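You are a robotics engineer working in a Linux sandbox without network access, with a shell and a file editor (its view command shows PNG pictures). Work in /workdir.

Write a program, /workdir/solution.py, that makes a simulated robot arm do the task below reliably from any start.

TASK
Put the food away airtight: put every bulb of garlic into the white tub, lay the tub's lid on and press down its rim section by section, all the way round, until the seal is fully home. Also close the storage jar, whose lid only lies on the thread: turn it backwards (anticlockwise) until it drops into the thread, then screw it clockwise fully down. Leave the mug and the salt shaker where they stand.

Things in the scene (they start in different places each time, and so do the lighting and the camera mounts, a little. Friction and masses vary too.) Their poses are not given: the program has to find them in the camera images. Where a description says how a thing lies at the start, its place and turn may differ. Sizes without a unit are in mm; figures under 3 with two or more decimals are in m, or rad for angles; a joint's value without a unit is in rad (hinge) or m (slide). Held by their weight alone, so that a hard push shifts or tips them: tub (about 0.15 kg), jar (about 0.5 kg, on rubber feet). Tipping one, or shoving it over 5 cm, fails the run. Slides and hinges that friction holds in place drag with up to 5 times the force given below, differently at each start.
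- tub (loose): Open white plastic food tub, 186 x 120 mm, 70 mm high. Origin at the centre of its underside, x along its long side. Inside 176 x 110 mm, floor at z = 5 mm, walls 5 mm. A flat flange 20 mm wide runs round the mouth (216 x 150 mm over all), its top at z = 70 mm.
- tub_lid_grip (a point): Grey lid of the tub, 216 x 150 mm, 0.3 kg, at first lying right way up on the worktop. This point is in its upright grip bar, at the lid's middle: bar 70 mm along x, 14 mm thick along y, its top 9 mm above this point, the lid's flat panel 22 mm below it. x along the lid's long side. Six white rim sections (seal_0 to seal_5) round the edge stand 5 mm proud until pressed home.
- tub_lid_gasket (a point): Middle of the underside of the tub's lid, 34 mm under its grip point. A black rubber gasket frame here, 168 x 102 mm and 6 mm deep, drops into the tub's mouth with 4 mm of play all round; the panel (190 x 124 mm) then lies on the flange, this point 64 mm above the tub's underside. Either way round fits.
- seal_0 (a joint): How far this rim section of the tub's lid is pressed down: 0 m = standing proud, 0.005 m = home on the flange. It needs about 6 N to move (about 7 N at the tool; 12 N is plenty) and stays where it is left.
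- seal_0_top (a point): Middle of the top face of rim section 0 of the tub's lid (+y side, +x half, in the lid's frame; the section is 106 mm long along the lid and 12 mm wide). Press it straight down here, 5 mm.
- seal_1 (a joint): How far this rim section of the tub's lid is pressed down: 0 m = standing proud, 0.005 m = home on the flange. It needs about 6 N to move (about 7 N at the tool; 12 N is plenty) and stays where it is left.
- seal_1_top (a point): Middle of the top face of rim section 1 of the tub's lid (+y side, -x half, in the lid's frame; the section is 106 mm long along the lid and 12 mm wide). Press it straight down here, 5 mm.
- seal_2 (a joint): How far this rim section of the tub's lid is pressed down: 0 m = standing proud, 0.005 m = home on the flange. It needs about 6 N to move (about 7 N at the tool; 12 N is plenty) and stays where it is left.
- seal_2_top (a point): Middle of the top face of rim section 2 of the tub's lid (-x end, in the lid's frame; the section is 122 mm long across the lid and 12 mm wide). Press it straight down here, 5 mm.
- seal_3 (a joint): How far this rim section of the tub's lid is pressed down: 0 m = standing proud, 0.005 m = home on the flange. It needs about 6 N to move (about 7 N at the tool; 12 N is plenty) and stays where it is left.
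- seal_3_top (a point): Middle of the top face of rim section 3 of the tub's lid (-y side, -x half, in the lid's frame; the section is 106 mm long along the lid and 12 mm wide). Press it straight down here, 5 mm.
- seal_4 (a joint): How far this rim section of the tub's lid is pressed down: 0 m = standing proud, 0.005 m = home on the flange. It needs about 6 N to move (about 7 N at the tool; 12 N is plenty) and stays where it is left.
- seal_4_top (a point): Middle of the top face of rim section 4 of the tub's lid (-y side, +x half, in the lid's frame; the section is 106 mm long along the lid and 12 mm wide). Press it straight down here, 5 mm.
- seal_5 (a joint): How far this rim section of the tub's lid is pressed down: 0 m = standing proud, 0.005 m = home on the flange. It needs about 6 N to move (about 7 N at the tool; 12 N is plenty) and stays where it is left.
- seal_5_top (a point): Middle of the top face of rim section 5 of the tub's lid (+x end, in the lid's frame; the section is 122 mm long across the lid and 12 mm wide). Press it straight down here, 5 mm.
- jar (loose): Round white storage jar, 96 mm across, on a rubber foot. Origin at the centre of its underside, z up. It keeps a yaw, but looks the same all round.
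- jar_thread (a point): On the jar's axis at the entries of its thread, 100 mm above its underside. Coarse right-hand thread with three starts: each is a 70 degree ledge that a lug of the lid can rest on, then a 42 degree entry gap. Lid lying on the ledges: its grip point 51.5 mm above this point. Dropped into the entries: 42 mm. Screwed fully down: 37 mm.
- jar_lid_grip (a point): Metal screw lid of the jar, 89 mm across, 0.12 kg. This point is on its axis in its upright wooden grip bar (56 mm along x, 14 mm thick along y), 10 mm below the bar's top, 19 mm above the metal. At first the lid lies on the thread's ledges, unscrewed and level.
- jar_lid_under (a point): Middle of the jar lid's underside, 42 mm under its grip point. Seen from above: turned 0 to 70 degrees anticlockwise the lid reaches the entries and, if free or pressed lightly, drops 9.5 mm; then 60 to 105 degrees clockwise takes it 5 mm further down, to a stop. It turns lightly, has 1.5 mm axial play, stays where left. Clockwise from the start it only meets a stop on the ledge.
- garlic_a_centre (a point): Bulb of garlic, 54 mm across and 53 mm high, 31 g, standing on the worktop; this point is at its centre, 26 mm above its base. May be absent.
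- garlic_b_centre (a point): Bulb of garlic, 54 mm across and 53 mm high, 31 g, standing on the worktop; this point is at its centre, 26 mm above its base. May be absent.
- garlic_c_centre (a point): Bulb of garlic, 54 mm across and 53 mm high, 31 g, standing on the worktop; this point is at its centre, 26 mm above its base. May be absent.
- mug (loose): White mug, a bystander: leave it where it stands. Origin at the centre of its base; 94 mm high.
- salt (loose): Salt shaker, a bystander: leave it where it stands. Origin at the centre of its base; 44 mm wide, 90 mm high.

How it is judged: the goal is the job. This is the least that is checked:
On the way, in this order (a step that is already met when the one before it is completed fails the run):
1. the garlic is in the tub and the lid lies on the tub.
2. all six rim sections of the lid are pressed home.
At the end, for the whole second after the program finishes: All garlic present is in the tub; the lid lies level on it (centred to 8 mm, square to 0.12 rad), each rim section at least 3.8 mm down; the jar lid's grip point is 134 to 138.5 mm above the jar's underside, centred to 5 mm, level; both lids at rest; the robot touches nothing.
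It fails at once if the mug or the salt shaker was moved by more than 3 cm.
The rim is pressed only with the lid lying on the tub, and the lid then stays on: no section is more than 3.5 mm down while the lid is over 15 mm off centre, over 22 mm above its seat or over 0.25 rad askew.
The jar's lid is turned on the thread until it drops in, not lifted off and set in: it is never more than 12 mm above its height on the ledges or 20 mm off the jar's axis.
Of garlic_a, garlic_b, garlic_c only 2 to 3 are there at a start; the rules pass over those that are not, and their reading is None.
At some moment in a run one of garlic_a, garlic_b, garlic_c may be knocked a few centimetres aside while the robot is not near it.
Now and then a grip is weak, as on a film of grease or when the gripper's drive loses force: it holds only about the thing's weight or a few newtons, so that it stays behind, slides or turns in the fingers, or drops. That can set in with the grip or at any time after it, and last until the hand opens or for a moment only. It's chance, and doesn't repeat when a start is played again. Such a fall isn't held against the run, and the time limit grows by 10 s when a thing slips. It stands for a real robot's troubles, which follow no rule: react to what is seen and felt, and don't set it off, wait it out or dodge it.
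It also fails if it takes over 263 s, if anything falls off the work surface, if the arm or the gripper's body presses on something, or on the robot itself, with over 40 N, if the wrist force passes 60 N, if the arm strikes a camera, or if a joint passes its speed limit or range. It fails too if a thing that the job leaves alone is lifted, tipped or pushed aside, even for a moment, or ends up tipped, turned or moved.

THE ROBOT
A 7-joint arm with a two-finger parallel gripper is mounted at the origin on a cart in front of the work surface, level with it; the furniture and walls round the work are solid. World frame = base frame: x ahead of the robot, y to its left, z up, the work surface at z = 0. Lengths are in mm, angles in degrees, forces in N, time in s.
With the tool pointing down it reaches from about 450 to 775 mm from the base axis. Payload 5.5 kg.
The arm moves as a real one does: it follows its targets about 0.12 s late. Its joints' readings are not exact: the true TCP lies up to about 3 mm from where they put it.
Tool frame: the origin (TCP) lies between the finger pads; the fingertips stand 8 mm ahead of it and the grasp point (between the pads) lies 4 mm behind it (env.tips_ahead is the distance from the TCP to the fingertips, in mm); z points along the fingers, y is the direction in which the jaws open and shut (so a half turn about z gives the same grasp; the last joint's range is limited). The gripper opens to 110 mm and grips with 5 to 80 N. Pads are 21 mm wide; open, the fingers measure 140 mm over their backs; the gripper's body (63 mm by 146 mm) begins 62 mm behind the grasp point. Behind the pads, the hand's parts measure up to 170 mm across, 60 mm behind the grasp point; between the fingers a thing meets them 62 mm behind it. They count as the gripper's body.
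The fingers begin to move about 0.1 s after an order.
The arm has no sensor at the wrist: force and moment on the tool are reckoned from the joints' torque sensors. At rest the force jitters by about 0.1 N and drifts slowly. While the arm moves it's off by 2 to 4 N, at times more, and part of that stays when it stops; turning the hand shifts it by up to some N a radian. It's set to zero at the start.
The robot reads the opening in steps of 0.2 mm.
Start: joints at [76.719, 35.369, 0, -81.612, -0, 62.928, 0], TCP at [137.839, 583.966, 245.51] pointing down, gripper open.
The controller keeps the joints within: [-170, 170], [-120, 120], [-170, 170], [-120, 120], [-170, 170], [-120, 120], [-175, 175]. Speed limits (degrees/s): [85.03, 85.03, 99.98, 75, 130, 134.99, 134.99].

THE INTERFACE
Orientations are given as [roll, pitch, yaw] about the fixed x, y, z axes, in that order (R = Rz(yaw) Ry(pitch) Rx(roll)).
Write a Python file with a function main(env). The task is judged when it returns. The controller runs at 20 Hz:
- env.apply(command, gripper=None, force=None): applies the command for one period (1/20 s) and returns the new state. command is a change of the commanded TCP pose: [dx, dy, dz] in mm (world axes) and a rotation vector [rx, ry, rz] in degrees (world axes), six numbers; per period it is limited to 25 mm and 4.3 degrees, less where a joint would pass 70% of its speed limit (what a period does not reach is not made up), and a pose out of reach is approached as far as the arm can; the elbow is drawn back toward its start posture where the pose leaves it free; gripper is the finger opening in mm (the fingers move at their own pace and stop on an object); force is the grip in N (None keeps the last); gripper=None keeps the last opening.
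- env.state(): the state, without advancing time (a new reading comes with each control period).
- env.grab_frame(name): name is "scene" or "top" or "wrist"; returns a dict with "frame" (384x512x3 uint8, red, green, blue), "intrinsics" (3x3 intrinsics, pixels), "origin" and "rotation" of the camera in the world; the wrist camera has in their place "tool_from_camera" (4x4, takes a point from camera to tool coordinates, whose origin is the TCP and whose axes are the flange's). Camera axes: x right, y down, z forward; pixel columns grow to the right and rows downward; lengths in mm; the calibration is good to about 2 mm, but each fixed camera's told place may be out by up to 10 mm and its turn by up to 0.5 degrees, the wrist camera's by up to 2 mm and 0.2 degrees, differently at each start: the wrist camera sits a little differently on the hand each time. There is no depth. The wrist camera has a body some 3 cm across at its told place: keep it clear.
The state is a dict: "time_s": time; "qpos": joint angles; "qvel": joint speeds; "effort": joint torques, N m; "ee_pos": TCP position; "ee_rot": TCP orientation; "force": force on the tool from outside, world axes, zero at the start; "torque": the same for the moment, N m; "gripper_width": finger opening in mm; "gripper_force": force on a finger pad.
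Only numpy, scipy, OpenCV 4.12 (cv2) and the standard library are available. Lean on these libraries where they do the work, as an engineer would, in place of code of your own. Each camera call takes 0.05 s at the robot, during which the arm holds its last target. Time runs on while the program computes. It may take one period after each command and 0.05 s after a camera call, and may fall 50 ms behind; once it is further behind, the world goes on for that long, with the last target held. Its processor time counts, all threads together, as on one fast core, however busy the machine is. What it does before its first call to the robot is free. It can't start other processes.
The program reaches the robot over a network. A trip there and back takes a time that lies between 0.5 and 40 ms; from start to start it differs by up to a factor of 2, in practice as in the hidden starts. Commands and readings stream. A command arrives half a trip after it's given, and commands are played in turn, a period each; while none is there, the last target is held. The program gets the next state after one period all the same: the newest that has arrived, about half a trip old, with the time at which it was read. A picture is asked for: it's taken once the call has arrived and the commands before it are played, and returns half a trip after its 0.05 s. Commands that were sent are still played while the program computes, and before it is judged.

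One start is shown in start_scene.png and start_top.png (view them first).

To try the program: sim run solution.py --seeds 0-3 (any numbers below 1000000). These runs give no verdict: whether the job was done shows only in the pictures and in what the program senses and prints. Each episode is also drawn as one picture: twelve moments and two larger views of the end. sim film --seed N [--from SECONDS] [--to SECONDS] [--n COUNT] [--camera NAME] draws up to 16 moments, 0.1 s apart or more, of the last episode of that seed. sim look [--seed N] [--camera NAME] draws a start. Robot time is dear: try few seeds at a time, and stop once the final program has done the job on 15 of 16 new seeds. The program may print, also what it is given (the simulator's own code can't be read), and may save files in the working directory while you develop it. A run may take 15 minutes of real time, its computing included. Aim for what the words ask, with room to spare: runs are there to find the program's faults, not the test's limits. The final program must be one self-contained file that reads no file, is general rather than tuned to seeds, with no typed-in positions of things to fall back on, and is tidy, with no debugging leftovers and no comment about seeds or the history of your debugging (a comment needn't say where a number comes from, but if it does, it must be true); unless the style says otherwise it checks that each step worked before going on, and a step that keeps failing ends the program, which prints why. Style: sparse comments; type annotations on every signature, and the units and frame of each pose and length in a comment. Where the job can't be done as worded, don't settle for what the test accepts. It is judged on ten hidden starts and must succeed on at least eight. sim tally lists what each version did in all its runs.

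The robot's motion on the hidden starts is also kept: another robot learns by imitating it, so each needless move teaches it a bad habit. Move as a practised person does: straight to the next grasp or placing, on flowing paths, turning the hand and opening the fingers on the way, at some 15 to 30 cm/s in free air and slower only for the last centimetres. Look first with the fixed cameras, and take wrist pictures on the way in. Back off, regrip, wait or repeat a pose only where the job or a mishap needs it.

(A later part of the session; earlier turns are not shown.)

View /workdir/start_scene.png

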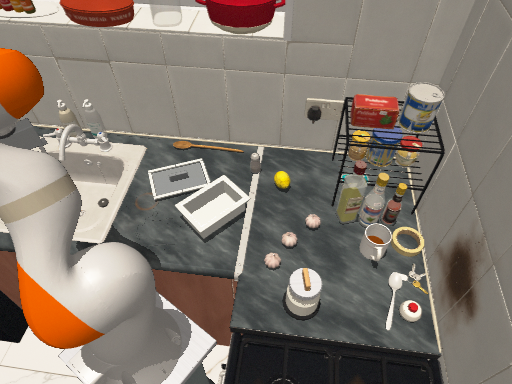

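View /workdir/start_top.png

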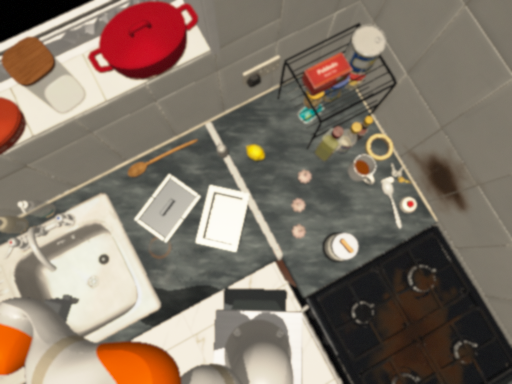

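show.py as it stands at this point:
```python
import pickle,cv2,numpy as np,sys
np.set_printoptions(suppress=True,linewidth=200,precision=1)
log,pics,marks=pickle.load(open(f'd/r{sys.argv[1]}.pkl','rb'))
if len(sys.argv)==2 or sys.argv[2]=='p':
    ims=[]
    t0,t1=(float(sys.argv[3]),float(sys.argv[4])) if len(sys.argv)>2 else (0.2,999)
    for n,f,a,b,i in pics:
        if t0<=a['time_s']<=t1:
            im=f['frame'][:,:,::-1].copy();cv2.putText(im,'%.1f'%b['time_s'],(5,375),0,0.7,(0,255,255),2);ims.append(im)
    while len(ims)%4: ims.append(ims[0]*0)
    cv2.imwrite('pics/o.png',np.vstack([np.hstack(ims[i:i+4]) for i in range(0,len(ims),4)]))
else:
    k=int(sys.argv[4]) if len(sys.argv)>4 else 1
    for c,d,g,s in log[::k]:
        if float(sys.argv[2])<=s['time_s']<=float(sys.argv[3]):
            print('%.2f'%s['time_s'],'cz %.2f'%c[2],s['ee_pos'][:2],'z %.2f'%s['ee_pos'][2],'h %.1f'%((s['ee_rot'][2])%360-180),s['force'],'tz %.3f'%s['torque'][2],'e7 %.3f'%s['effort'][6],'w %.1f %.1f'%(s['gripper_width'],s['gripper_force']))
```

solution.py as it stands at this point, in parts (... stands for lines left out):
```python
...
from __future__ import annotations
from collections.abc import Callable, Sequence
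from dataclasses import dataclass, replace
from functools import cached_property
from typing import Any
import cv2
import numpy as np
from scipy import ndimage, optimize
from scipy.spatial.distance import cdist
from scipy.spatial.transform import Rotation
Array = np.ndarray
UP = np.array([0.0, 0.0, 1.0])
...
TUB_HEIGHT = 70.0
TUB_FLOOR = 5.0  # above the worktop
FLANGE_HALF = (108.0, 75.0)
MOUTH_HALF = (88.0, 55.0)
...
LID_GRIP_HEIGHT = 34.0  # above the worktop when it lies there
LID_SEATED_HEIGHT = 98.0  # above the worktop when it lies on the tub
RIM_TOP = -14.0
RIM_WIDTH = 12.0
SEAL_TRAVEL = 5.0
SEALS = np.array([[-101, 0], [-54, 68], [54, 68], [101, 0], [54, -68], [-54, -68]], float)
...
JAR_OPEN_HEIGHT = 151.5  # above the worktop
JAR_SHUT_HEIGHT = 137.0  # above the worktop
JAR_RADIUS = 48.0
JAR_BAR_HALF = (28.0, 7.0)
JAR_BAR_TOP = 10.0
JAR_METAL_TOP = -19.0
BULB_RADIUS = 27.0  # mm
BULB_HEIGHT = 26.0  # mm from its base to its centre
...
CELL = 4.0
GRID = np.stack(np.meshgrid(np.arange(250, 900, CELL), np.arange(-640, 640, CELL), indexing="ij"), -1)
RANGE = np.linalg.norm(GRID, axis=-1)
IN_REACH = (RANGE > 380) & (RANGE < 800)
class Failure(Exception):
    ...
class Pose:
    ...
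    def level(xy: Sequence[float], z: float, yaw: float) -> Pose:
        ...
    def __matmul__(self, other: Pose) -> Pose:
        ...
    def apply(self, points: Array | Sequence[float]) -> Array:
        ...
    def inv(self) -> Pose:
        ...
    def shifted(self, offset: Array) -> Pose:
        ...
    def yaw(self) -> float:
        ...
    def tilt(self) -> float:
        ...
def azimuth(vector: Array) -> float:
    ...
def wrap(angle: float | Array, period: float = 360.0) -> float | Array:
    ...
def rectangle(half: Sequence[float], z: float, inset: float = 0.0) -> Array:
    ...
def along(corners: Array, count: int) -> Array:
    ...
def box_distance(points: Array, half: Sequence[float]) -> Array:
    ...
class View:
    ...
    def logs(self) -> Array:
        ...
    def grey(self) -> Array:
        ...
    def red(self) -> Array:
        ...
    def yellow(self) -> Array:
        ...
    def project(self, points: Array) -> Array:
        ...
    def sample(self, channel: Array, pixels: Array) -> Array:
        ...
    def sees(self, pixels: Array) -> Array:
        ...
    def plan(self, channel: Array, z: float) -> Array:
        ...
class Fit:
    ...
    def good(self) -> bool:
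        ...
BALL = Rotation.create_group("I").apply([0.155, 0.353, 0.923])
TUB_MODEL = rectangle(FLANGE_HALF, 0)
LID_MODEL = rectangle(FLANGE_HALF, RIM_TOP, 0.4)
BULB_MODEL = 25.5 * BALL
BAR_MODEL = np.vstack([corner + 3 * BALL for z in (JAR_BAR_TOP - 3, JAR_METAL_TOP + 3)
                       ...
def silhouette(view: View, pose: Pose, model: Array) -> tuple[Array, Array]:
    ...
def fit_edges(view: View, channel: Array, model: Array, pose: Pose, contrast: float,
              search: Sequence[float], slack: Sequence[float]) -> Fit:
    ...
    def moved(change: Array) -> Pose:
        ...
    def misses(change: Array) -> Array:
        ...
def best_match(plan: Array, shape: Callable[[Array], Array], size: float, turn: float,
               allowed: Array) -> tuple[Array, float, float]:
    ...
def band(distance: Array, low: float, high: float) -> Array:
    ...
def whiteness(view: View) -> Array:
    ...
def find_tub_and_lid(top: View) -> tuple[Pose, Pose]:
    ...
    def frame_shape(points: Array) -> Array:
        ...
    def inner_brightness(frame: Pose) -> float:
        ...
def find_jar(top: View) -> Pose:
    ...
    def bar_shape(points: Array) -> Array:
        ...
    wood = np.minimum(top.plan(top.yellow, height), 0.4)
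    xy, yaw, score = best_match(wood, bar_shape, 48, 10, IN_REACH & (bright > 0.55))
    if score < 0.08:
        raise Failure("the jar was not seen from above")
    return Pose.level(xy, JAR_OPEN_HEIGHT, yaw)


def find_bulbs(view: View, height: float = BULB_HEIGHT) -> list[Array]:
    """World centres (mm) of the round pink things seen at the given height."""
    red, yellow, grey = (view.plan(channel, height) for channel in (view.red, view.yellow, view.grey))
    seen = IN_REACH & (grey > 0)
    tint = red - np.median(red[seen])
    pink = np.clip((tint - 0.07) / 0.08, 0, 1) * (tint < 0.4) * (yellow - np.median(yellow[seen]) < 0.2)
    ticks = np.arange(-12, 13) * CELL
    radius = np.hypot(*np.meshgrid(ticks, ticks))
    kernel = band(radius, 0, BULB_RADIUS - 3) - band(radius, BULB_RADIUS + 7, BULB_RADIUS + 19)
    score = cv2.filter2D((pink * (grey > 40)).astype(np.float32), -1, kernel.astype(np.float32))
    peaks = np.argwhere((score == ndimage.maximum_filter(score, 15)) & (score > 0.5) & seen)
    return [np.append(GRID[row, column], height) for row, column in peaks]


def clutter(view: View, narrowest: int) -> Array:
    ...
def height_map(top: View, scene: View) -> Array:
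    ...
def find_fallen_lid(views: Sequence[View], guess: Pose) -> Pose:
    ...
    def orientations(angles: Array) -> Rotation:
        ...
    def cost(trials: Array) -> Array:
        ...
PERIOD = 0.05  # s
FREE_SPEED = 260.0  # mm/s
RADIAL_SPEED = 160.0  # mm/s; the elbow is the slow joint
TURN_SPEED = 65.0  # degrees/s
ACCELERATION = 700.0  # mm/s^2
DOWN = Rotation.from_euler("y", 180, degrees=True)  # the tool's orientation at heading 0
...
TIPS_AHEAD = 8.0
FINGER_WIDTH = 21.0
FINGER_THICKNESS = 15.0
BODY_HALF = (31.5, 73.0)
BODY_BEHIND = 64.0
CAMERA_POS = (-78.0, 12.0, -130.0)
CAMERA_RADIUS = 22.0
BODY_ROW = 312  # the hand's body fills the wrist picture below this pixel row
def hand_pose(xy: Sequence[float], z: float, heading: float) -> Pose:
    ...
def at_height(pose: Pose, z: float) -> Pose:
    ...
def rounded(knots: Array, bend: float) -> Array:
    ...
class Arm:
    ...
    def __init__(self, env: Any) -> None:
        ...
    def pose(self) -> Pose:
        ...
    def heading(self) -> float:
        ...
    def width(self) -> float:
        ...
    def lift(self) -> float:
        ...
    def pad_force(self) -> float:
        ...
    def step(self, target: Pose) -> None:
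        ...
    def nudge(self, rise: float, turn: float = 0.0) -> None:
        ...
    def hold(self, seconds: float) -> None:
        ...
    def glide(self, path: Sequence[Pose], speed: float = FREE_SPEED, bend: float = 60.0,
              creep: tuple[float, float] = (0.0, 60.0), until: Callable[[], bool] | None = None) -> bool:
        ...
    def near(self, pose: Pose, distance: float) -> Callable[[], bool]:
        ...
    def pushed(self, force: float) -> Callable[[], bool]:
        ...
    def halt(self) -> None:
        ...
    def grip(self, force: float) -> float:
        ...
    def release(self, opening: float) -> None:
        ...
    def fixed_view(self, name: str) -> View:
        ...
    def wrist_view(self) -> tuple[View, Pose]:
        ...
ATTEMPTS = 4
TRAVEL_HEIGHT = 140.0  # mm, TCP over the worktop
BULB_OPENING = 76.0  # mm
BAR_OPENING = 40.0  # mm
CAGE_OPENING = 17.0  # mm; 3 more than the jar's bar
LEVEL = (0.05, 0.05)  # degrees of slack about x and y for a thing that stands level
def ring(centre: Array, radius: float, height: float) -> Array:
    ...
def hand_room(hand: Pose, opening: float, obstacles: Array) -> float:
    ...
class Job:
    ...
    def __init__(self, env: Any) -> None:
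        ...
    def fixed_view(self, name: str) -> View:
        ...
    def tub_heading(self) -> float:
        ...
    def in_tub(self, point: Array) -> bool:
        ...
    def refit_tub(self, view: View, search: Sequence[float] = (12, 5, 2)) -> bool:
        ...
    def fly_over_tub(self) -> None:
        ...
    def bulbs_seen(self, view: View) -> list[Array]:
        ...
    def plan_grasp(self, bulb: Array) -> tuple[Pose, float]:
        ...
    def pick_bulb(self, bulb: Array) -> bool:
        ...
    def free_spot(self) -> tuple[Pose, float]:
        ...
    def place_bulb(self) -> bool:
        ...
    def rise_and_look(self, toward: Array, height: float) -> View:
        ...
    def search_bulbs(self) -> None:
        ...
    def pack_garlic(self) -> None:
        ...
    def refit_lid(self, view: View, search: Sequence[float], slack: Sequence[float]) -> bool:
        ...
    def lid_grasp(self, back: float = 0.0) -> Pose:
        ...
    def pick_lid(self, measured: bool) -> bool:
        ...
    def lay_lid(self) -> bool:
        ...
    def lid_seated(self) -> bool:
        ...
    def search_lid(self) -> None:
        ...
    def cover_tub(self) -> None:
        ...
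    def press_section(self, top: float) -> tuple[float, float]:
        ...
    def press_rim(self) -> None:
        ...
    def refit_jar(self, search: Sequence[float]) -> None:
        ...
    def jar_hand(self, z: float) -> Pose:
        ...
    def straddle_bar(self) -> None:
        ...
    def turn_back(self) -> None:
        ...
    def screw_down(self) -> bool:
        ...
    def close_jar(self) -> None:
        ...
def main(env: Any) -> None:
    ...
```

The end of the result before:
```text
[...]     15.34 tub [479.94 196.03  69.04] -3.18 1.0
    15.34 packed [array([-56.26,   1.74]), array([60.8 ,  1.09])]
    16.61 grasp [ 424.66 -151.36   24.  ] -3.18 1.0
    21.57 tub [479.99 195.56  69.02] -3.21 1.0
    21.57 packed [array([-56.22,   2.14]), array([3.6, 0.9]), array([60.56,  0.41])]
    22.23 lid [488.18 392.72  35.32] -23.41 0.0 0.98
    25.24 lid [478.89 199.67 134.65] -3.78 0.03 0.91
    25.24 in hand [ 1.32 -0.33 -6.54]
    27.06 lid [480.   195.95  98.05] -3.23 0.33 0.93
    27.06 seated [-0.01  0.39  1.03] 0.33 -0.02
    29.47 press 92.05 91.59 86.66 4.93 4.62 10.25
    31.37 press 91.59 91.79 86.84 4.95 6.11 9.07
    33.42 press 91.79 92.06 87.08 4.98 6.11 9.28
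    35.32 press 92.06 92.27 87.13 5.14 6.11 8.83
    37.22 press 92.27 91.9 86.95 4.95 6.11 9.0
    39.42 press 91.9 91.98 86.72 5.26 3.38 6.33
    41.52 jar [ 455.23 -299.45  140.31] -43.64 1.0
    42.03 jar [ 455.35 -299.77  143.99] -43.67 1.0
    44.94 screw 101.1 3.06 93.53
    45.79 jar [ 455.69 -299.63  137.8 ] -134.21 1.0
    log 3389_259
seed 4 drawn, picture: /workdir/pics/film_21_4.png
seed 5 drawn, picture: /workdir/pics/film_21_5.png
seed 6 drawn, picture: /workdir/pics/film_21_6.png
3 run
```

```bash
cd /workdir; python3 - <<'E'
import pickle,numpy as np
for k in('3572_442','3329_437','3389_259'):
    log,_,_=pickle.load(open(f'd/r{k}.pkl','rb'))
    print(k,[(round(s['time_s'],2),round(np.linalg.norm(s['force']))) for c,d,g,s in log if np.linalg.norm(s['force'])>21])
E
python3 show.py 3389_259 25.2 26.4; echo;python3 show.py 3389_259 28.0 29.7; echo; python3 show.py 3389_259 38.1 39.6; echo; python3 show.py 3572_442 45.0 48.7; python3 show.py 3572_442
```

View /workdir/pics/film_21_4.png

```text
3572_442 [(28.38, 25), (30.38, 21), (36.43, 21), (38.63, 24)]
3329_437 [(29.83, 22)]
3389_259 [(26.16, 30), (26.21, 47), (26.26, 29), (29.47, 23), (29.52, 28), (31.42, 23), (33.47, 23), (37.27, 22)]
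25.24 cz 119.27 [480.2 200.2] z 128.77 h -3.8 [ 0.6 -5.8 -3.1] tz -0.591 e7 0.078 w 13.8 40.0
25.36 cz 115.79 [479.9 196.8] z 121.01 h -3.4 [ 2.1 -4.3 -3.9] tz -0.761 e7 -0.543 w 13.8 40.0
25.41 cz 112.30 [480.  196.4] z 119.17 h -3.3 [ 2.1 -3.6 -1.4] tz -0.706 e7 -0.613 w 13.8 40.0
25.46 cz 108.81 [480.2 196.3] z 116.65 h -3.3 [ 2.4 -4.4 -2. ] tz -0.827 e7 -0.761 w 13.8 40.0
25.51 cz 105.31 [480.4 196.2] z 113.57 h -3.2 [ 2.  -4.4 -2.9] tz -0.772 e7 -0.747 w 13.8 40.0
25.56 cz 101.89 [480.6 196.1] z 110.24 h -3.2 [ 2.5 -3.3 -3.3] tz -0.656 e7 -0.622 w 13.8 40.0
25.61 cz 99.74 [480.8 196. ] z 106.82 h -3.2 [ 2.2 -4.4 -3.8] tz -0.789 e7 -0.819 w 13.8 40.0
25.66 cz 98.73 [480.9 195.9] z 103.65 h -3.2 [ 2.2 -4.5 -4.4] tz -0.814 e7 -0.817 w 13.8 40.0
25.71 cz 97.83 [481.  195.8] z 101.21 h -3.2 [ 1.3 -4.6 -3.7] tz -0.685 e7 -0.682 w 13.8 40.0
25.76 cz 96.93 [481.  195.8] z 99.55 h -3.2 [ 1.8 -5.3 -3.3] tz -0.851 e7 -0.833 w 13.8 40.0
25.81 cz 96.03 [481.1 195.8] z 98.34 h -3.2 [ 2.4 -5.1 -3.1] tz -0.918 e7 -0.929 w 13.8 40.0
25.86 cz 95.13 [481.1 195.8] z 97.32 h -3.2 [ 2.4 -4.8 -2.8] tz -0.893 e7 -0.893 w 13.8 40.0
25.91 cz 94.23 [481.2 195.8] z 96.38 h -3.2 [ 1.9 -5.2 -2.7] tz -0.849 e7 -0.867 w 13.8 40.0
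25.96 cz 93.33 [481.2 195.8] z 95.46 h -3.2 [ 1.2 -5.2 -2.4] tz -0.762 e7 -0.780 w 13.8 40.0
26.01 cz 92.43 [481.2 195.8] z 94.55 h -3.2 [ 1.  -5.5 -3.1] tz -0.787 e7 -0.798 w 13.8 40.0
26.06 cz 91.61 [481.2 195.8] z 93.65 h -3.2 [ 1.1 -4.9 -3. ] tz -0.730 e7 -0.746 w 13.8 40.0
26.11 cz 91.16 [481.2 195.8] z 92.77 h -3.2 [ 1.3 -5.  -3.3] tz -0.735 e7 -0.707 w 13.8 40.0
26.16 cz 90.99 [481.2 195.8] z 92.07 h -3.2 [-7.8 -8.5 28.2] tz -0.738 e7 -0.794 w 13.8 40.0
26.21 cz 92.07 [481.2 195.8] z 92.02 h -3.2 [-11.8 -10.1  44.7] tz -0.762 e7 -0.722 w 13.8 40.0
26.26 cz 92.07 [481.2 195.8] z 92.10 h -3.2 [-7.7 -8.7 27. ] tz -0.770 e7 -0.741 w 13.8 40.0
26.31 cz 92.07 [481.2 195.8] z 92.16 h -3.2 [-4.1 -7.5 12.8] tz -0.780 e7 -0.746 w 13.8 40.0
26.36 cz 92.07 [481.2 195.8] z 92.18 h -3.2 [-2.5 -6.8  8.9] tz -0.784 e7 -0.793 w 13.8 40.0

28.02 cz 111.90 [386.2 201.4] z 124.68 h -3.2 [ 1.3 -3.8  2.4] tz -0.766 e7 -0.962 w 0.5 0.0
28.07 cz 106.46 [382.8 201.6] z 120.01 h -3.2 [ 0.1 -4.8  1.9] tz -0.799 e7 -1.060 w 0.5 0.0
28.12 cz 102.33 [380.8 201.6] z 114.57 h -3.2 [ 0.5 -6.   1.1] tz -0.908 e7 -1.116 w 0.5 0.0
28.17 cz 99.95 [379.8 201.7] z 109.34 h -3.2 [ 2.1 -4.8  1. ] tz -0.896 e7 -0.980 w 0.5 0.0
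28.22 cz 98.45 [379.4 201.7] z 105.04 h -3.2 [ 1.9 -4.1 -0.8] tz -0.776 e7 -0.797 w 0.5 0.0
28.27 cz 97.18 [379.2 201.6] z 101.93 h -3.2 [ 1.8 -3.8  0.1] tz -0.679 e7 -0.691 w 0.5 0.0
28.32 cz 97.05 [379.1 201.6] z 99.71 h -3.2 [ 2.  -3.3  0.2] tz -0.599 e7 -0.626 w 0.5 0.0
28.37 cz 96.45 [379.1 201.6] z 98.26 h -3.2 [ 2.8 -3.4  0.2] tz -0.792 e7 -0.812 w 0.5 0.0
28.42 cz 95.85 [379.1 201.6] z 97.42 h -3.2 [ 2.2 -4.  -0.7] tz -0.781 e7 -0.791 w 0.5 0.0
28.47 cz 95.25 [379.1 201.6] z 96.76 h -3.2 [ 2.3 -4.  -0.3] tz -0.753 e7 -0.797 w 0.5 0.0
28.52 cz 94.65 [379.1 201.6] z 96.14 h -3.2 [ 2.3 -4.5 -1. ] tz -0.800 e7 -0.813 w 0.5 0.0
28.57 cz 94.05 [379.1 201.6] z 95.53 h -3.2 [ 2.2 -4.4  0.1] tz -0.835 e7 -0.814 w 0.5 0.0
28.62 cz 93.45 [379.2 201.6] z 94.93 h -3.2 [ 2.6 -5.2 -0.1] tz -0.959 e7 -0.919 w 0.5 0.0
28.67 cz 92.85 [379.2 201.6] z 94.33 h -3.2 [ 2.3 -5.2 -0.3] tz -0.876 e7 -0.841 w 0.5 0.0
28.72 cz 92.25 [379.2 201.6] z 93.73 h -3.2 [ 1.5 -5.7 -1.2] tz -0.862 e7 -0.879 w 0.5 0.0
28.77 cz 91.65 [379.2 201.6] z 93.13 h -3.2 [ 2.  -5.5 -0.1] tz -0.933 e7 -0.893 w 0.5 0.0
28.82 cz 91.05 [379.2 201.6] z 92.53 h -3.2 [ 2.1 -5.7  0.2] tz -0.943 e7 -0.950 w 0.5 0.0
28.87 cz 90.45 [379.2 201.6] z 91.93 h -3.2 [ 1.8 -5.8  0.2] tz -0.918 e7 -0.936 w 0.5 0.0
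28.92 cz 89.85 [379.2 201.7] z 91.39 h -3.2 [-0.3 -6.6  8.8] tz -0.811 e7 -0.805 w 0.5 4.6
28.97 cz 89.25 [379.2 201.7] z 90.83 h -3.2 [-0.4 -6.3  8.9] tz -0.830 e7 -0.841 w 0.5 4.6
29.02 cz 88.65 [379.2 201.7] z 90.24 h -3.2 [-0.2 -6.7  9.5] tz -0.907 e7 -0.919 w 0.5 4.6
29.07 cz 88.07 [379.2 201.7] z 89.64 h -3.2 [-0.5 -6.7  9. ] tz -0.851 e7 -0.877 w 0.5 4.6
29.12 cz 87.58 [379.2 201.7] z 89.05 h -3.2 [-0.4 -6.9  9.4] tz -0.908 e7 -0.931 w 0.5 4.6
29.17 cz 87.18 [379.2 201.7] z 88.48 h -3.2 [-0.6 -7.4  9.1] tz -0.888 e7 -0.899 w 0.5 4.6
29.22 cz 86.88 [379.2 201.7] z 87.97 h -3.2 [ 0.  -7.   9.2] tz -0.926 e7 -0.956 w 0.5 4.6
29.27 cz 86.66 [379.2 201.7] z 87.54 h -3.2 [-0.5 -7.2  9.6] tz -0.917 e7 -0.915 w 0.5 4.6
29.32 cz 86.51 [379.2 201.7] z 87.20 h -3.2 [-0.4 -6.6  9.2] tz -0.800 e7 -0.771 w 0.5 4.5
29.37 cz 86.41 [379.2 201.7] z 86.94 h -3.2 [-0.6 -6.3  9.4] tz -0.793 e7 -0.776 w 0.5 4.5
29.42 cz 86.32 [379.2 201.7] z 86.74 h -3.2 [-0.9 -6.8 10.2] tz -0.762 e7 -0.802 w 0.5 4.9
29.47 cz 86.23 [379.2 201.7] z 86.66 h -3.2 [-2.6 -7.7 21. ] tz -0.786 e7 -0.812 w 0.5 10.3
29.52 cz 87.10 [379.2 201.7] z 86.63 h -3.2 [-3.6 -8.2 26.1] tz -0.808 e7 -0.779 w 0.5 12.8
29.57 cz 89.74 [379.2 201.6] z 86.74 h -3.2 [-0.5 -6.4  7.2] tz -0.798 e7 -0.824 w 0.5 3.7
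29.62 cz 94.06 [379.1 201.6] z 87.44 h -3.2 [ 1.8 -5.4 -1.5] tz -0.864 e7 -0.864 w 0.5 0.0
29.67 cz 99.70 [379.2 201.7] z 89.49 h -3.2 [ 0.9 -5.3 -1.5] tz -0.750 e7 -0.704 w 0.5 0.0

38.12 cz 106.01 [445.5 129.9] z 107.78 h -3.2 [ 0.6 -4.5 -0.3] tz -0.770 e7 -0.840 w 0.5 0.0
38.17 cz 103.69 [438.9 130.2] z 107.29 h -3.2 [ 1.3 -4.8  0. ] tz -0.871 e7 -0.923 w 0.5 0.0
38.22 cz 100.21 [433.4 130.6] z 106.14 h -3.2 [ 0.8 -5.1  0. ] tz -0.870 e7 -0.967 w 0.5 0.0
38.27 cz 97.31 [429.  130.8] z 104.13 h -3.2 [ 0.  -5.9 -0.3] tz -0.826 e7 -0.972 w 0.5 0.0
38.32 cz 95.67 [425.8 131. ] z 101.47 h -3.2 [ 1.6 -5.4  0.7] tz -1.002 e7 -1.125 w 0.5 0.0
38.37 cz 94.38 [423.9 131. ] z 98.89 h -3.2 [ 0.8 -5.   1. ] tz -0.843 e7 -0.931 w 0.5 0.0
38.42 cz 93.90 [422.9 131.1] z 96.85 h -3.2 [ 1.3 -4.7  1. ] tz -0.813 e7 -0.840 w 0.5 0.0
38.47 cz 93.30 [422.6 131.1] z 95.40 h -3.2 [ 1.  -3.9  1.6] tz -0.640 e7 -0.642 w 0.5 0.0
38.52 cz 92.70 [422.3 131.1] z 94.41 h -3.2 [ 1.  -3.4  1.5] tz -0.534 e7 -0.548 w 0.5 0.0
38.57 cz 92.10 [422.3 131.1] z 93.66 h -3.2 [ 1.  -4.3  1.3] tz -0.616 e7 -0.620 w 0.5 0.0
38.62 cz 91.50 [422.3 131.1] z 93.01 h -3.2 [ 1.2 -4.4  1.6] tz -0.676 e7 -0.684 w 0.5 0.0
38.67 cz 90.90 [422.2 131.1] z 92.38 h -3.2 [ 1.2 -4.6  1.1] tz -0.703 e7 -0.722 w 0.5 0.0
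38.72 cz 90.30 [422.2 131.1] z 91.78 h -3.2 [ 2.  -4.9  4.4] tz -0.853 e7 -0.834 w 0.5 1.7
38.77 cz 89.70 [422.3 131.1] z 91.23 h -3.2 [ 0.6 -5.3  8.3] tz -0.847 e7 -0.866 w 0.5 3.4
38.82 cz 89.10 [422.3 131.1] z 90.66 h -3.2 [-0.2 -5.6  7.6] tz -0.769 e7 -0.763 w 0.5 3.4
38.87 cz 88.51 [422.3 131.1] z 90.06 h -3.2 [ 0.3 -4.9  7.8] tz -0.738 e7 -0.713 w 0.5 3.4
38.92 cz 88.01 [422.3 131.1] z 89.46 h -3.2 [-0.2 -5.2  7.9] tz -0.696 e7 -0.695 w 0.5 3.4
38.97 cz 87.62 [422.3 131.1] z 88.90 h -3.2 [-0.6 -4.5  8.6] tz -0.612 e7 -0.604 w 0.5 3.4
39.02 cz 87.31 [422.3 131.1] z 88.38 h -3.2 [-0.7 -4.7  8.3] tz -0.551 e7 -0.560 w 0.5 3.3
39.07 cz 87.08 [422.3 131.1] z 87.95 h -3.2 [-0.8 -4.5  7.9] tz -0.562 e7 -0.593 w 0.5 3.3
39.12 cz 86.93 [422.3 131.1] z 87.60 h -3.2 [-0.9 -4.5  7.5] tz -0.540 e7 -0.484 w 0.5 3.3
39.17 cz 86.83 [422.3 131.1] z 87.33 h -3.2 [-1.  -4.8  7.7] tz -0.598 e7 -0.608 w 0.5 3.3
39.22 cz 86.74 [422.3 131.1] z 87.14 h -3.2 [-0.6 -4.9  7.5] tz -0.612 e7 -0.628 w 0.5 3.3
39.27 cz 86.65 [422.3 131.1] z 87.00 h -3.2 [-1.2 -4.8  7.5] tz -0.544 e7 -0.517 w 0.5 3.2
39.32 cz 86.56 [422.3 131.1] z 86.88 h -3.2 [-1.  -4.7  7.4] tz -0.548 e7 -0.500 w 0.5 3.2
39.37 cz 86.47 [422.3 131.1] z 86.79 h -3.2 [-1.  -4.9  7.4] tz -0.598 e7 -0.632 w 0.5 3.3
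39.42 cz 86.38 [422.3 131.1] z 86.72 h -3.2 [-2.3 -5.3 13.6] tz -0.565 e7 -0.564 w 0.5 6.3
39.47 cz 87.28 [422.3 131.1] z 86.68 h -3.2 [-3.4 -5.6 18. ] tz -0.534 e7 -0.509 w 0.5 8.5
39.52 cz 89.88 [422.2 131.1] z 86.81 h -3.2 [-0.9 -4.8  3.1] tz -0.535 e7 -0.548 w 0.5 1.2
39.57 cz 94.26 [422.2 131.1] z 87.56 h -3.2 [ 0.  -4.7 -0.5] tz -0.558 e7 -0.536 w 5.3 0.0

45.06 cz 179.45 [ 446. -255.] z 188.96 h -107.9 [7.5 4.5 0.1] tz 0.523 e7 0.352 w 39.9 0.0
45.11 cz 172.05 [ 446.2 -254.5] z 185.35 h -108.1 [7.3 3.1 1.8] tz 0.481 e7 0.391 w 39.9 0.0
45.16 cz 164.58 [ 446.6 -253.5] z 180.04 h -108.1 [7.1 3.5 0.6] tz 0.447 e7 0.299 w 33.6 0.0
45.21 cz 157.76 [ 447.  -252.4] z 173.61 h -108.1 [5.  4.  1.4] tz 0.312 e7 0.187 w 28.8 0.0
45.26 cz 152.68 [ 447.2 -251.6] z 166.74 h -108.0 [ 6.5  3.6 -0.4] tz 0.406 e7 0.363 w 26.9 0.0
45.31 cz 149.38 [ 447.2 -251. ] z 160.34 h -108.0 [ 7.4  4.4 -0.2] tz 0.476 e7 0.513 w 26.4 0.0
45.36 cz 147.23 [ 447.3 -250.7] z 155.21 h -108.0 [7.5 4.6 0.3] tz 0.471 e7 0.526 w 26.1 0.0
45.41 cz 145.23 [ 447.2 -250.6] z 151.27 h -108.0 [ 7.2  4.4 -0.4] tz 0.470 e7 0.533 w 26.1 0.0
45.46 cz 143.45 [ 447.3 -250.5] z 148.40 h -108.0 [6.8 4.7 1.6] tz 0.449 e7 0.516 w 25.9 0.0
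45.51 cz 142.45 [ 447.3 -250.5] z 146.11 h -108.0 [8.  4.2 0.8] tz 0.500 e7 0.518 w 25.9 0.0
45.56 cz 141.93 [ 447.3 -250.4] z 144.34 h -108.0 [6.4 4.3 0.2] tz 0.422 e7 0.468 w 25.9 0.0
45.61 cz 141.68 [ 447.3 -250.4] z 143.11 h -108.0 [6.9 5.4 0.4] tz 0.482 e7 0.508 w 25.9 0.0
45.66 cz 141.43 [ 447.3 -250.4] z 142.35 h -108.0 [7.  5.1 0.8] tz 0.470 e7 0.499 w 25.9 0.0
45.71 cz 141.18 [ 447.3 -250.4] z 141.88 h -108.0 [7.2 5.1 1. ] tz 0.482 e7 0.477 w 21.3 0.0
45.76 cz 140.93 [ 447.4 -250.5] z 141.59 h -108.0 [8.4 4.7 3.9] tz 0.492 e7 0.471 w 18.6 1.5
45.81 cz 141.59 [ 447.6 -250.6] z 141.42 h -108.0 [9.1 4.1 7.2] tz 0.463 e7 0.463 w 17.7 3.1
45.86 cz 141.60 [ 447.7 -250.6] z 141.47 h -108.0 [8.8 3.6 5.2] tz 0.439 e7 -1.025 w 17.2 2.0
45.91 cz 141.59 [ 447.6 -250.6] z 141.58 h -107.4 [7.2 2.7 3.5] tz 0.374 e7 -1.376 w 17.2 1.1
45.96 cz 141.57 [ 447.5 -250.6] z 141.62 h -106.1 [6.2 3.8 2.3] tz 0.379 e7 -0.519 w 16.9 1.1
46.01 cz 141.55 [ 447.5 -250.6] z 141.63 h -104.4 [6.9 3.4 1.1] tz 0.430 e7 -0.081 w 16.9 1.1
46.06 cz 141.53 [ 447.5 -250.6] z 141.61 h -102.5 [5.7 4.2 0.6] tz 0.381 e7 0.118 w 16.9 0.6
46.11 cz 141.50 [ 447.4 -250.5] z 141.55 h -100.6 [ 6.   4.9 -1.7] tz 0.426 e7 0.261 w 16.9 0.0
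46.16 cz 141.46 [ 447.4 -250.5] z 141.51 h -98.6 [ 6.2  4.9 -0.5] tz 0.448 e7 0.339 w 16.9 0.0
46.21 cz 140.61 [ 447.4 -250.5] z 141.47 h -96.7 [5.7 5.3 1.2] tz 0.447 e7 1.891 w 16.9 0.0
46.26 cz 139.11 [ 447.4 -250.5] z 141.22 h -95.3 [6.2 5.7 1.1] tz 0.479 e7 2.099 w 16.9 0.0
46.31 cz 137.61 [ 447.4 -250.5] z 140.49 h -94.6 [6.6 4.9 2. ] tz 0.470 e7 1.261 w 16.9 0.0
46.36 cz 136.11 [ 447.4 -250.5] z 139.33 h -94.3 [6.1 5.1 1.4] tz 0.445 e7 0.808 w 16.9 0.0
46.41 cz 135.46 [ 447.4 -250.5] z 137.98 h -94.1 [6.2 4.5 0.7] tz 0.438 e7 0.610 w 16.9 0.0
46.46 cz 135.46 [ 447.4 -250.5] z 136.77 h -94.1 [ 6.3  4.4 -0.4] tz 0.446 e7 0.864 w 16.9 0.0
46.51 cz 135.46 [ 447.4 -250.5] z 136.02 h -94.2 [ 5.9  4.8 -0.4] tz 0.430 e7 1.276 w 16.9 0.0
46.56 cz 135.46 [ 447.4 -250.4] z 135.68 h -94.7 [ 6.3  4.4 -0.4] tz 0.440 e7 1.468 w 16.9 0.0
46.61 cz 135.46 [ 447.4 -250.5] z 135.55 h -95.6 [6.3 5.  0.2] tz 0.462 e7 1.622 w 16.9 0.0
46.66 cz 135.46 [ 447.4 -250.5] z 135.50 h -97.0 [6.7 5.4 0.4] tz 0.503 e7 1.687 w 16.9 0.0
46.71 cz 135.46 [ 447.4 -250.5] z 135.47 h -98.8 [7.8 5.8 1.5] tz 0.560 e7 1.806 w 16.9 0.0
46.76 cz 135.46 [ 447.4 -250.5] z 135.46 h -101.2 [ 7.4  6.4 -0. ] tz 0.550 e7 1.455 w 16.9 0.0
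46.81 cz 135.46 [ 447.4 -250.5] z 135.45 h -103.9 [7.6 4.7 1.4] tz 0.519 e7 1.013 w 16.9 0.3
46.86 cz 135.46 [ 447.4 -250.5] z 135.45 h -106.8 [7.8 4.7 1. ] tz 0.501 e7 0.754 w 16.9 0.5
46.91 cz 135.46 [ 447.4 -250.5] z 135.44 h -109.7 [6.3 5.  0.8] tz 0.425 e7 0.643 w 16.9 0.5
46.96 cz 135.46 [ 447.4 -250.5] z 135.45 h -112.7 [ 7.6  2.6 -0.5] tz 0.463 e7 0.627 w 16.9 0.3
47.01 cz 135.46 [ 447.4 -250.5] z 135.44 h -115.7 [ 8.2  3.  -0.2] tz 0.498 e7 0.629 w 16.9 0.2
47.06 cz 135.46 [ 447.4 -250.5] z 135.43 h -118.6 [ 7.1  2.8 -0.3] tz 0.435 e7 0.546 w 16.9 0.2
47.11 cz 135.46 [ 447.4 -250.5] z 135.43 h -121.6 [ 7.3  2.8 -0.5] tz 0.435 e7 0.551 w 16.9 0.2
47.16 cz 135.46 [ 447.4 -250.5] z 135.43 h -124.6 [8.  2.8 0.9] tz 0.480 e7 0.596 w 16.9 0.1
47.21 cz 135.46 [ 447.4 -250.5] z 135.44 h -127.6 [7.8 2.5 0.4] tz 0.453 e7 0.565 w 16.9 0.1
47.26 cz 135.46 [ 447.4 -250.5] z 135.44 h -130.6 [ 6.9  2.2 -0.5] tz 0.383 e7 0.490 w 16.9 0.1
47.31 cz 135.46 [ 447.4 -250.5] z 135.44 h -133.6 [ 6.8  2.4 -0.4] tz 0.364 e7 0.499 w 16.9 0.2
47.36 cz 135.46 [ 447.4 -250.5] z 135.44 h -136.6 [6.5 2.7 0.5] tz 0.354 e7 0.490 w 16.9 0.2
47.41 cz 135.46 [ 447.4 -250.5] z 135.43 h -139.6 [6.8 2.2 0.9] tz 0.366 e7 0.458 w 16.9 0.2
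47.46 cz 135.46 [ 447.4 -250.5] z 135.44 h -142.6 [ 8.2  1.2 -0.2] tz 0.432 e7 0.555 w 16.9 0.3
47.51 cz 135.46 [ 447.4 -250.5] z 135.44 h -145.6 [6.4 0.9 0.6] tz 0.339 e7 0.459 w 16.9 0.2
47.56 cz 135.46 [ 447.4 -250.5] z 135.44 h -148.6 [ 6.7  2.8 -0.3] tz 0.301 e7 0.468 w 16.9 0.2
47.61 cz 135.46 [ 447.4 -250.5] z 135.44 h -151.6 [8.  2.8 0.1] tz 0.336 e7 -0.495 w 16.9 0.2
47.66 cz 135.46 [ 447.4 -250.4] z 135.44 h -154.3 [ 7.3  1.4 -0.6] tz 0.323 e7 -0.560 w 16.9 0.2
47.71 cz 135.46 [ 447.4 -250.5] z 135.44 h -156.5 [ 7.7  1.7 -1.2] tz 0.328 e7 -0.079 w 16.9 0.2
47.76 cz 135.46 [ 447.4 -250.5] z 135.44 h -158.5 [8.1 0.3 0.3] tz 0.358 e7 0.251 w 16.9 0.2
47.81 cz 135.46 [ 447.4 -250.5] z 135.44 h -160.3 [8.5 1.7 0.1] tz 0.350 e7 0.364 w 16.9 0.2
47.86 cz 135.46 [ 447.4 -250.5] z 135.44 h -162.2 [7.7 1.6 0.3] tz 0.280 e7 0.335 w 16.9 0.3
47.91 cz 135.46 [ 447.4 -250.5] z 135.45 h -164.0 [7.1 2.  0.2] tz 0.254 e7 0.297 w 16.9 0.1
47.96 cz 135.46 [ 447.4 -250.5] z 135.45 h -165.8 [ 8.7  1.8 -0.1] tz 0.313 e7 0.384 w 16.9 0.3
48.01 cz 135.46 [ 447.4 -250.5] z 135.45 h -167.6 [8.  0.7 0.3] tz 0.324 e7 0.376 w 16.9 0.3
48.06 cz 135.46 [ 447.4 -250.5] z 135.45 h -169.4 [ 8.   1.2 -0.5] tz 0.273 e7 0.337 w 16.9 0.5
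48.11 cz 135.46 [ 447.4 -250.5] z 135.45 h -171.2 [ 6.7  0.4 -2. ] tz 0.264 e7 0.342 w 16.9 0.5
48.16 cz 135.46 [ 447.4 -250.5] z 135.45 h -173.0 [ 6.6 -0.7 -1.8] tz 0.272 e7 0.369 w 16.9 0.5
48.21 cz 135.46 [ 447.4 -250.5] z 135.45 h -174.8 [ 6.   0.4 -0.8] tz 0.203 e7 0.273 w 16.9 0.5
48.26 cz 135.46 [ 447.4 -250.5] z 135.46 h -176.6 [7.5 0.6 0. ] tz 0.239 e7 0.314 w 16.9 0.6
48.31 cz 135.46 [ 447.5 -250.5] z 135.47 h -178.4 [ 8.3  0.5 -0.6] tz 0.250 e7 0.281 w 16.9 2.4
48.36 cz 135.46 [ 447.5 -250.5] z 135.48 h 179.8 [ 8.4 -0.  -0.2] tz 0.263 e7 0.363 w 16.9 2.4
48.41 cz 135.46 [ 447.5 -250.5] z 135.48 h 178.0 [ 8.  -0.5 -0.7] tz 0.323 e7 -1.021 w 16.9 3.1
48.46 cz 135.46 [ 447.4 -250.5] z 135.45 h 176.8 [ 8.6 -0.3 -0.3] tz 0.326 e7 -1.182 w 16.9 3.2
48.51 cz 135.46 [ 447.4 -250.5] z 135.45 h 176.2 [8.5 0.6 1. ] tz 0.240 e7 -0.541 w 24.0 0.0
48.56 cz 135.46 [ 447.4 -250.5] z 135.45 h 175.9 [ 7.6 -0.3  0.7] tz 0.242 e7 -0.114 w 34.4 0.0
48.61 cz 135.46 [ 447.4 -250.5] z 135.46 h 175.8 [7.9 0.1 0.9] tz 0.212 e7 0.094 w 38.0 0.0
48.66 cz 136.36 [ 447.4 -250.5] z 135.47 h 175.7 [ 8.  -0.   0.5] tz 0.228 e7 0.207 w 39.2 0.0
```

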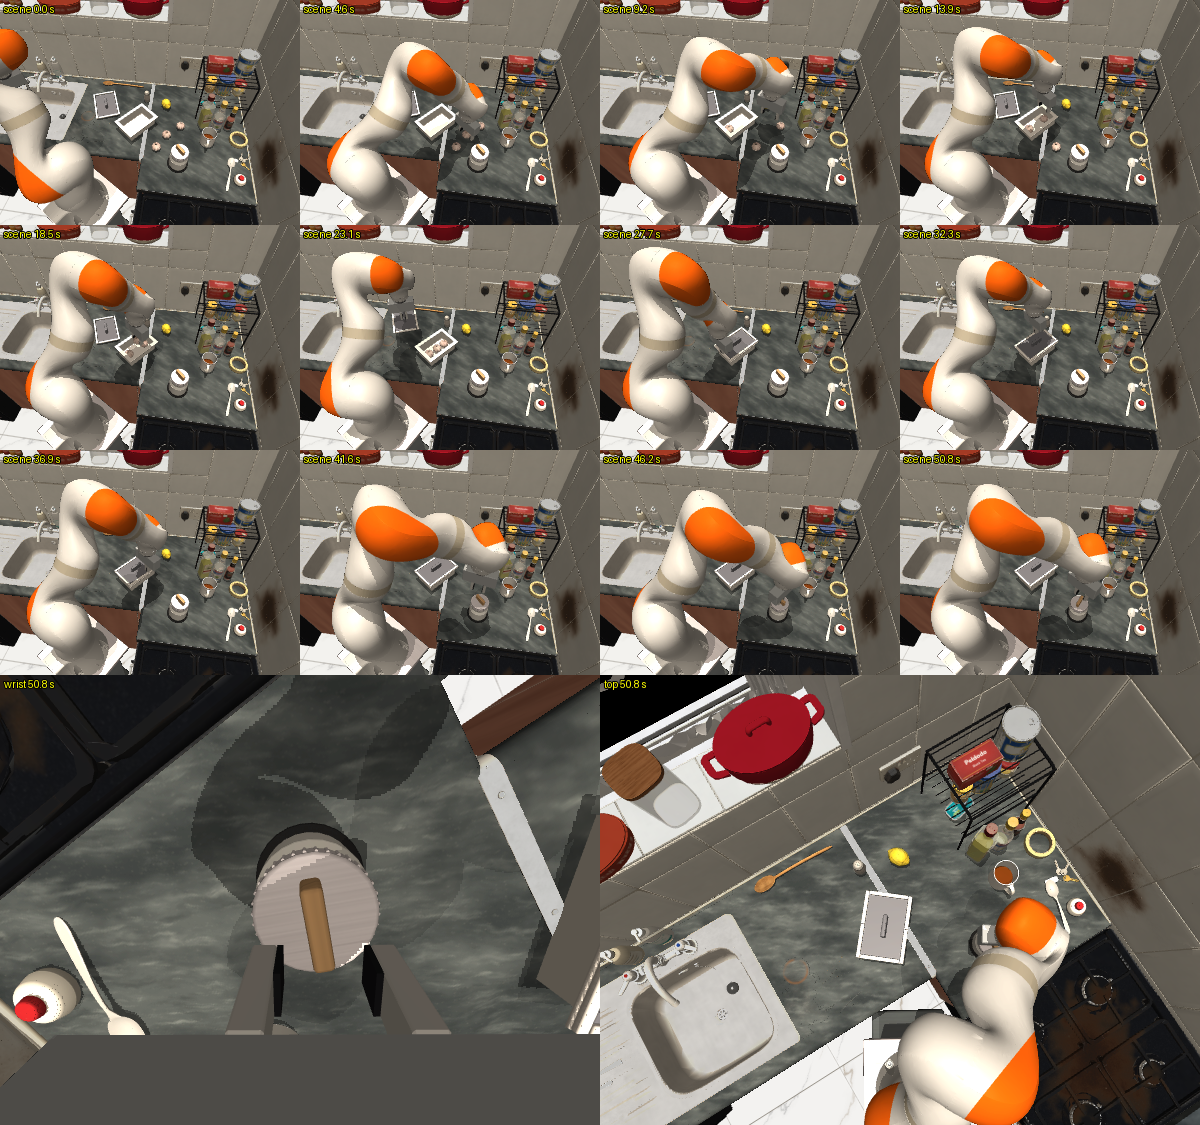

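```bash
cd /workdir; cat > t10.py <<'E'
exec(open('t5.py').read())
import full,re,inspect
src=inspect.getsource(full.find_bulbs).replace('score > 0.5','score > 0.25').replace("np.append(GRID[row, column], height)","np.append(GRID[row, column], [height,score[row,column]])").replace('def find_bulbs','def fb')
exec(src)
for k,xy,y,ts in(('3572_442',(447,-251),72,(40.3,45.0,49.3)),('3329_437',(466,-328),69,(42.5,43,46.8)),('3389_259',(455,-300),-43,(41.6,42.1,45.9))):
    log,pics,marks=load(k)
    for p in pics:
        if p[0]=='wrist' and 3<p[2]['time_s']<22.3:
            v=view(p);o=[]
            for b in fb(v):
                f=fit_edges(v,v.red,BULB_MODEL,Pose.level(b,28,0),0.008,(8,4,3),(10,10,15,*LEVEL,.05));o.append('(%d %d s%.2f z%.0f u%.2f)'%(*b[:2],b[3],f.pose.pos[2],f.support))
            print('%.1f'%p[2]['time_s'],*o)
    for t,yy,z in zip(ts,(y,y,{72:-174,69:158,-43:-134}[y]),(146,146,137)):
        v=at(pics,t);I=cv2.GaussianBlur(v.image.astype('f4'),(0,0),.7);lin=I[...,0]-I[...,2];o=[]
        for ch,c in((np.minimum(v.yellow,.3),.015),(lin,3)):
          for r in(2,3):
            M=np.vstack([corner + r * BALL for z_ in (10 - r, -19 + r) for corner in rectangle(JAR_BAR_HALF, z_, r)])
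            o.append(fit_edges(v,ch,M,Pose.level(xy,z,yy),c,(8,4,2,2),(20,20,12,*LEVEL,15)).pose.pos)
        print('  jar',*o)
E
python3 t10.py
```

```text
3.6 (458 -100 s0.70 z26 u0.84) (554 -100 s0.85 z34 u0.74) (654 -132 s0.70 z36 u0.68)
8.0 (446 92 s0.80 z30 u0.74) (454 -96 s0.86 z35 u0.68)
9.2 (462 92 s0.34 z33 u0.63) (658 -136 s0.76 z34 u0.69)
13.8 (454 -100 s0.79 z25 u0.61) (458 92 s0.39 z7 u0.69) (558 72 s0.62 z26 u0.55)
14.8 (446 92 s0.71 z30 u0.89) (454 -100 s0.89 z27 u0.92) (562 72 s0.69 z26 u0.79)
15.8 (454 -104 s0.85 z32 u0.81) (562 68 s0.76 z32 u0.79)
20.1 (442 96 s0.69 z28 u0.82) (506 84 s0.58 z29 u0.64) (562 72 s0.65 z32 u0.53)
21.0 (502 76 s0.61 z21 u0.47) (562 60 s0.38 z22 u0.18)
  jar [ 445.   -258.8   136.71] [ 445.36 -257.35  139.09] [ 445.65 -256.69  140.85] [ 445.93 -255.52  142.54]
  jar [ 447.62 -248.96  145.69] [ 447.35 -250.47  148.98] [ 447.49 -248.96  145.42] [ 447.2  -250.7   149.17]
  jar [ 448.3  -250.85  131.25] [ 447.18 -250.93  134.13] [ 447.83 -250.87  131.81] [ 446.66 -250.96  134.81]
4.0 (438 -136 s0.97 z32 u0.77) (550 -148 s0.87 z34 u0.66)
8.7 (538 120 s0.76 z31 u0.63)
9.6 (542 120 s0.68 z27 u0.61) (550 -148 s0.93 z30 u0.72) (662 -108 s0.78 z36 u0.59)
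14.3 (550 120 s0.41 z34 u0.90) (554 120 s0.41 z10 u0.32) (654 112 s0.69 z21 u0.45) (662 -96 s0.36 z41 u0.80) (662 -92 s0.36 z42 u0.83) (662 -88 s0.36 z37 u0.69)
15.3 (538 124 s0.92 z26 u0.93) (654 112 s0.84 z26 u0.77) (666 -104 s0.85 z32 u0.91)
16.4 (546 132 s0.53 z28 u0.00) (654 112 s0.31 z26 u0.64) (666 -104 s0.63 z32 u0.75)
20.9 (534 124 s0.74 z25 u0.72) (598 116 s0.56 z26 u0.65) (658 112 s0.63 z30 u0.53)
22.0
  jar [ 464.74 -329.95  134.24] [ 465.01 -330.12  138.09] [ 461.63 -330.82  113.46] [ 461.84 -330.86  116.53]
  jar [ 466.15 -327.36  136.71] [ 465.84 -328.62  139.92] [ 465.93 -327.64  136.4 ] [ 465.58 -329.07  140.  ]
  jar [ 467.16 -328.73  131.51] [ 466.19 -328.32  134.17] [ 466.71 -328.53  132.17] [ 465.48 -328.01  135.35]
3.8 (422 -148 s0.83 z18 u0.91) (550 -160 s0.86 z37 u0.78) (662 -132 s0.82 z38 u0.60)
8.9 (422 200 s0.76 z31 u0.67)
10.4 (662 -132 s0.58 z37 u0.68)
15.3 (426 200 s0.75 z39 u0.88) (534 192 s0.74 z20 u0.50)
16.6 (426 -152 s0.85 z34 u0.80)
21.6 (418 200 s0.77 z27 u0.67) (478 196 s0.53 z31 u0.72) (538 192 s0.65 z34 u0.57)
22.2 (418 196 s0.70 z28 u0.78) (478 188 s0.45 z30 u0.77) (538 188 s0.59 z32 u0.62)
  jar [ 454.05 -300.23  135.27] [ 455.16 -299.49  140.05] [ 455.4  -299.52  140.03] [ 456.2  -299.02  143.4 ]
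  jar [ 454.22 -298.98  140.66] [ 455.41 -299.81  144.14] [ 454.16 -299.08  140.15] [ 455.66 -300.11  144.27]
  jar [ 456.66 -298.73  135.  ] [ 455.7  -299.66  138.2 ] [ 456.03 -299.36  136.07] [ 455.22 -300.16  138.88]
```

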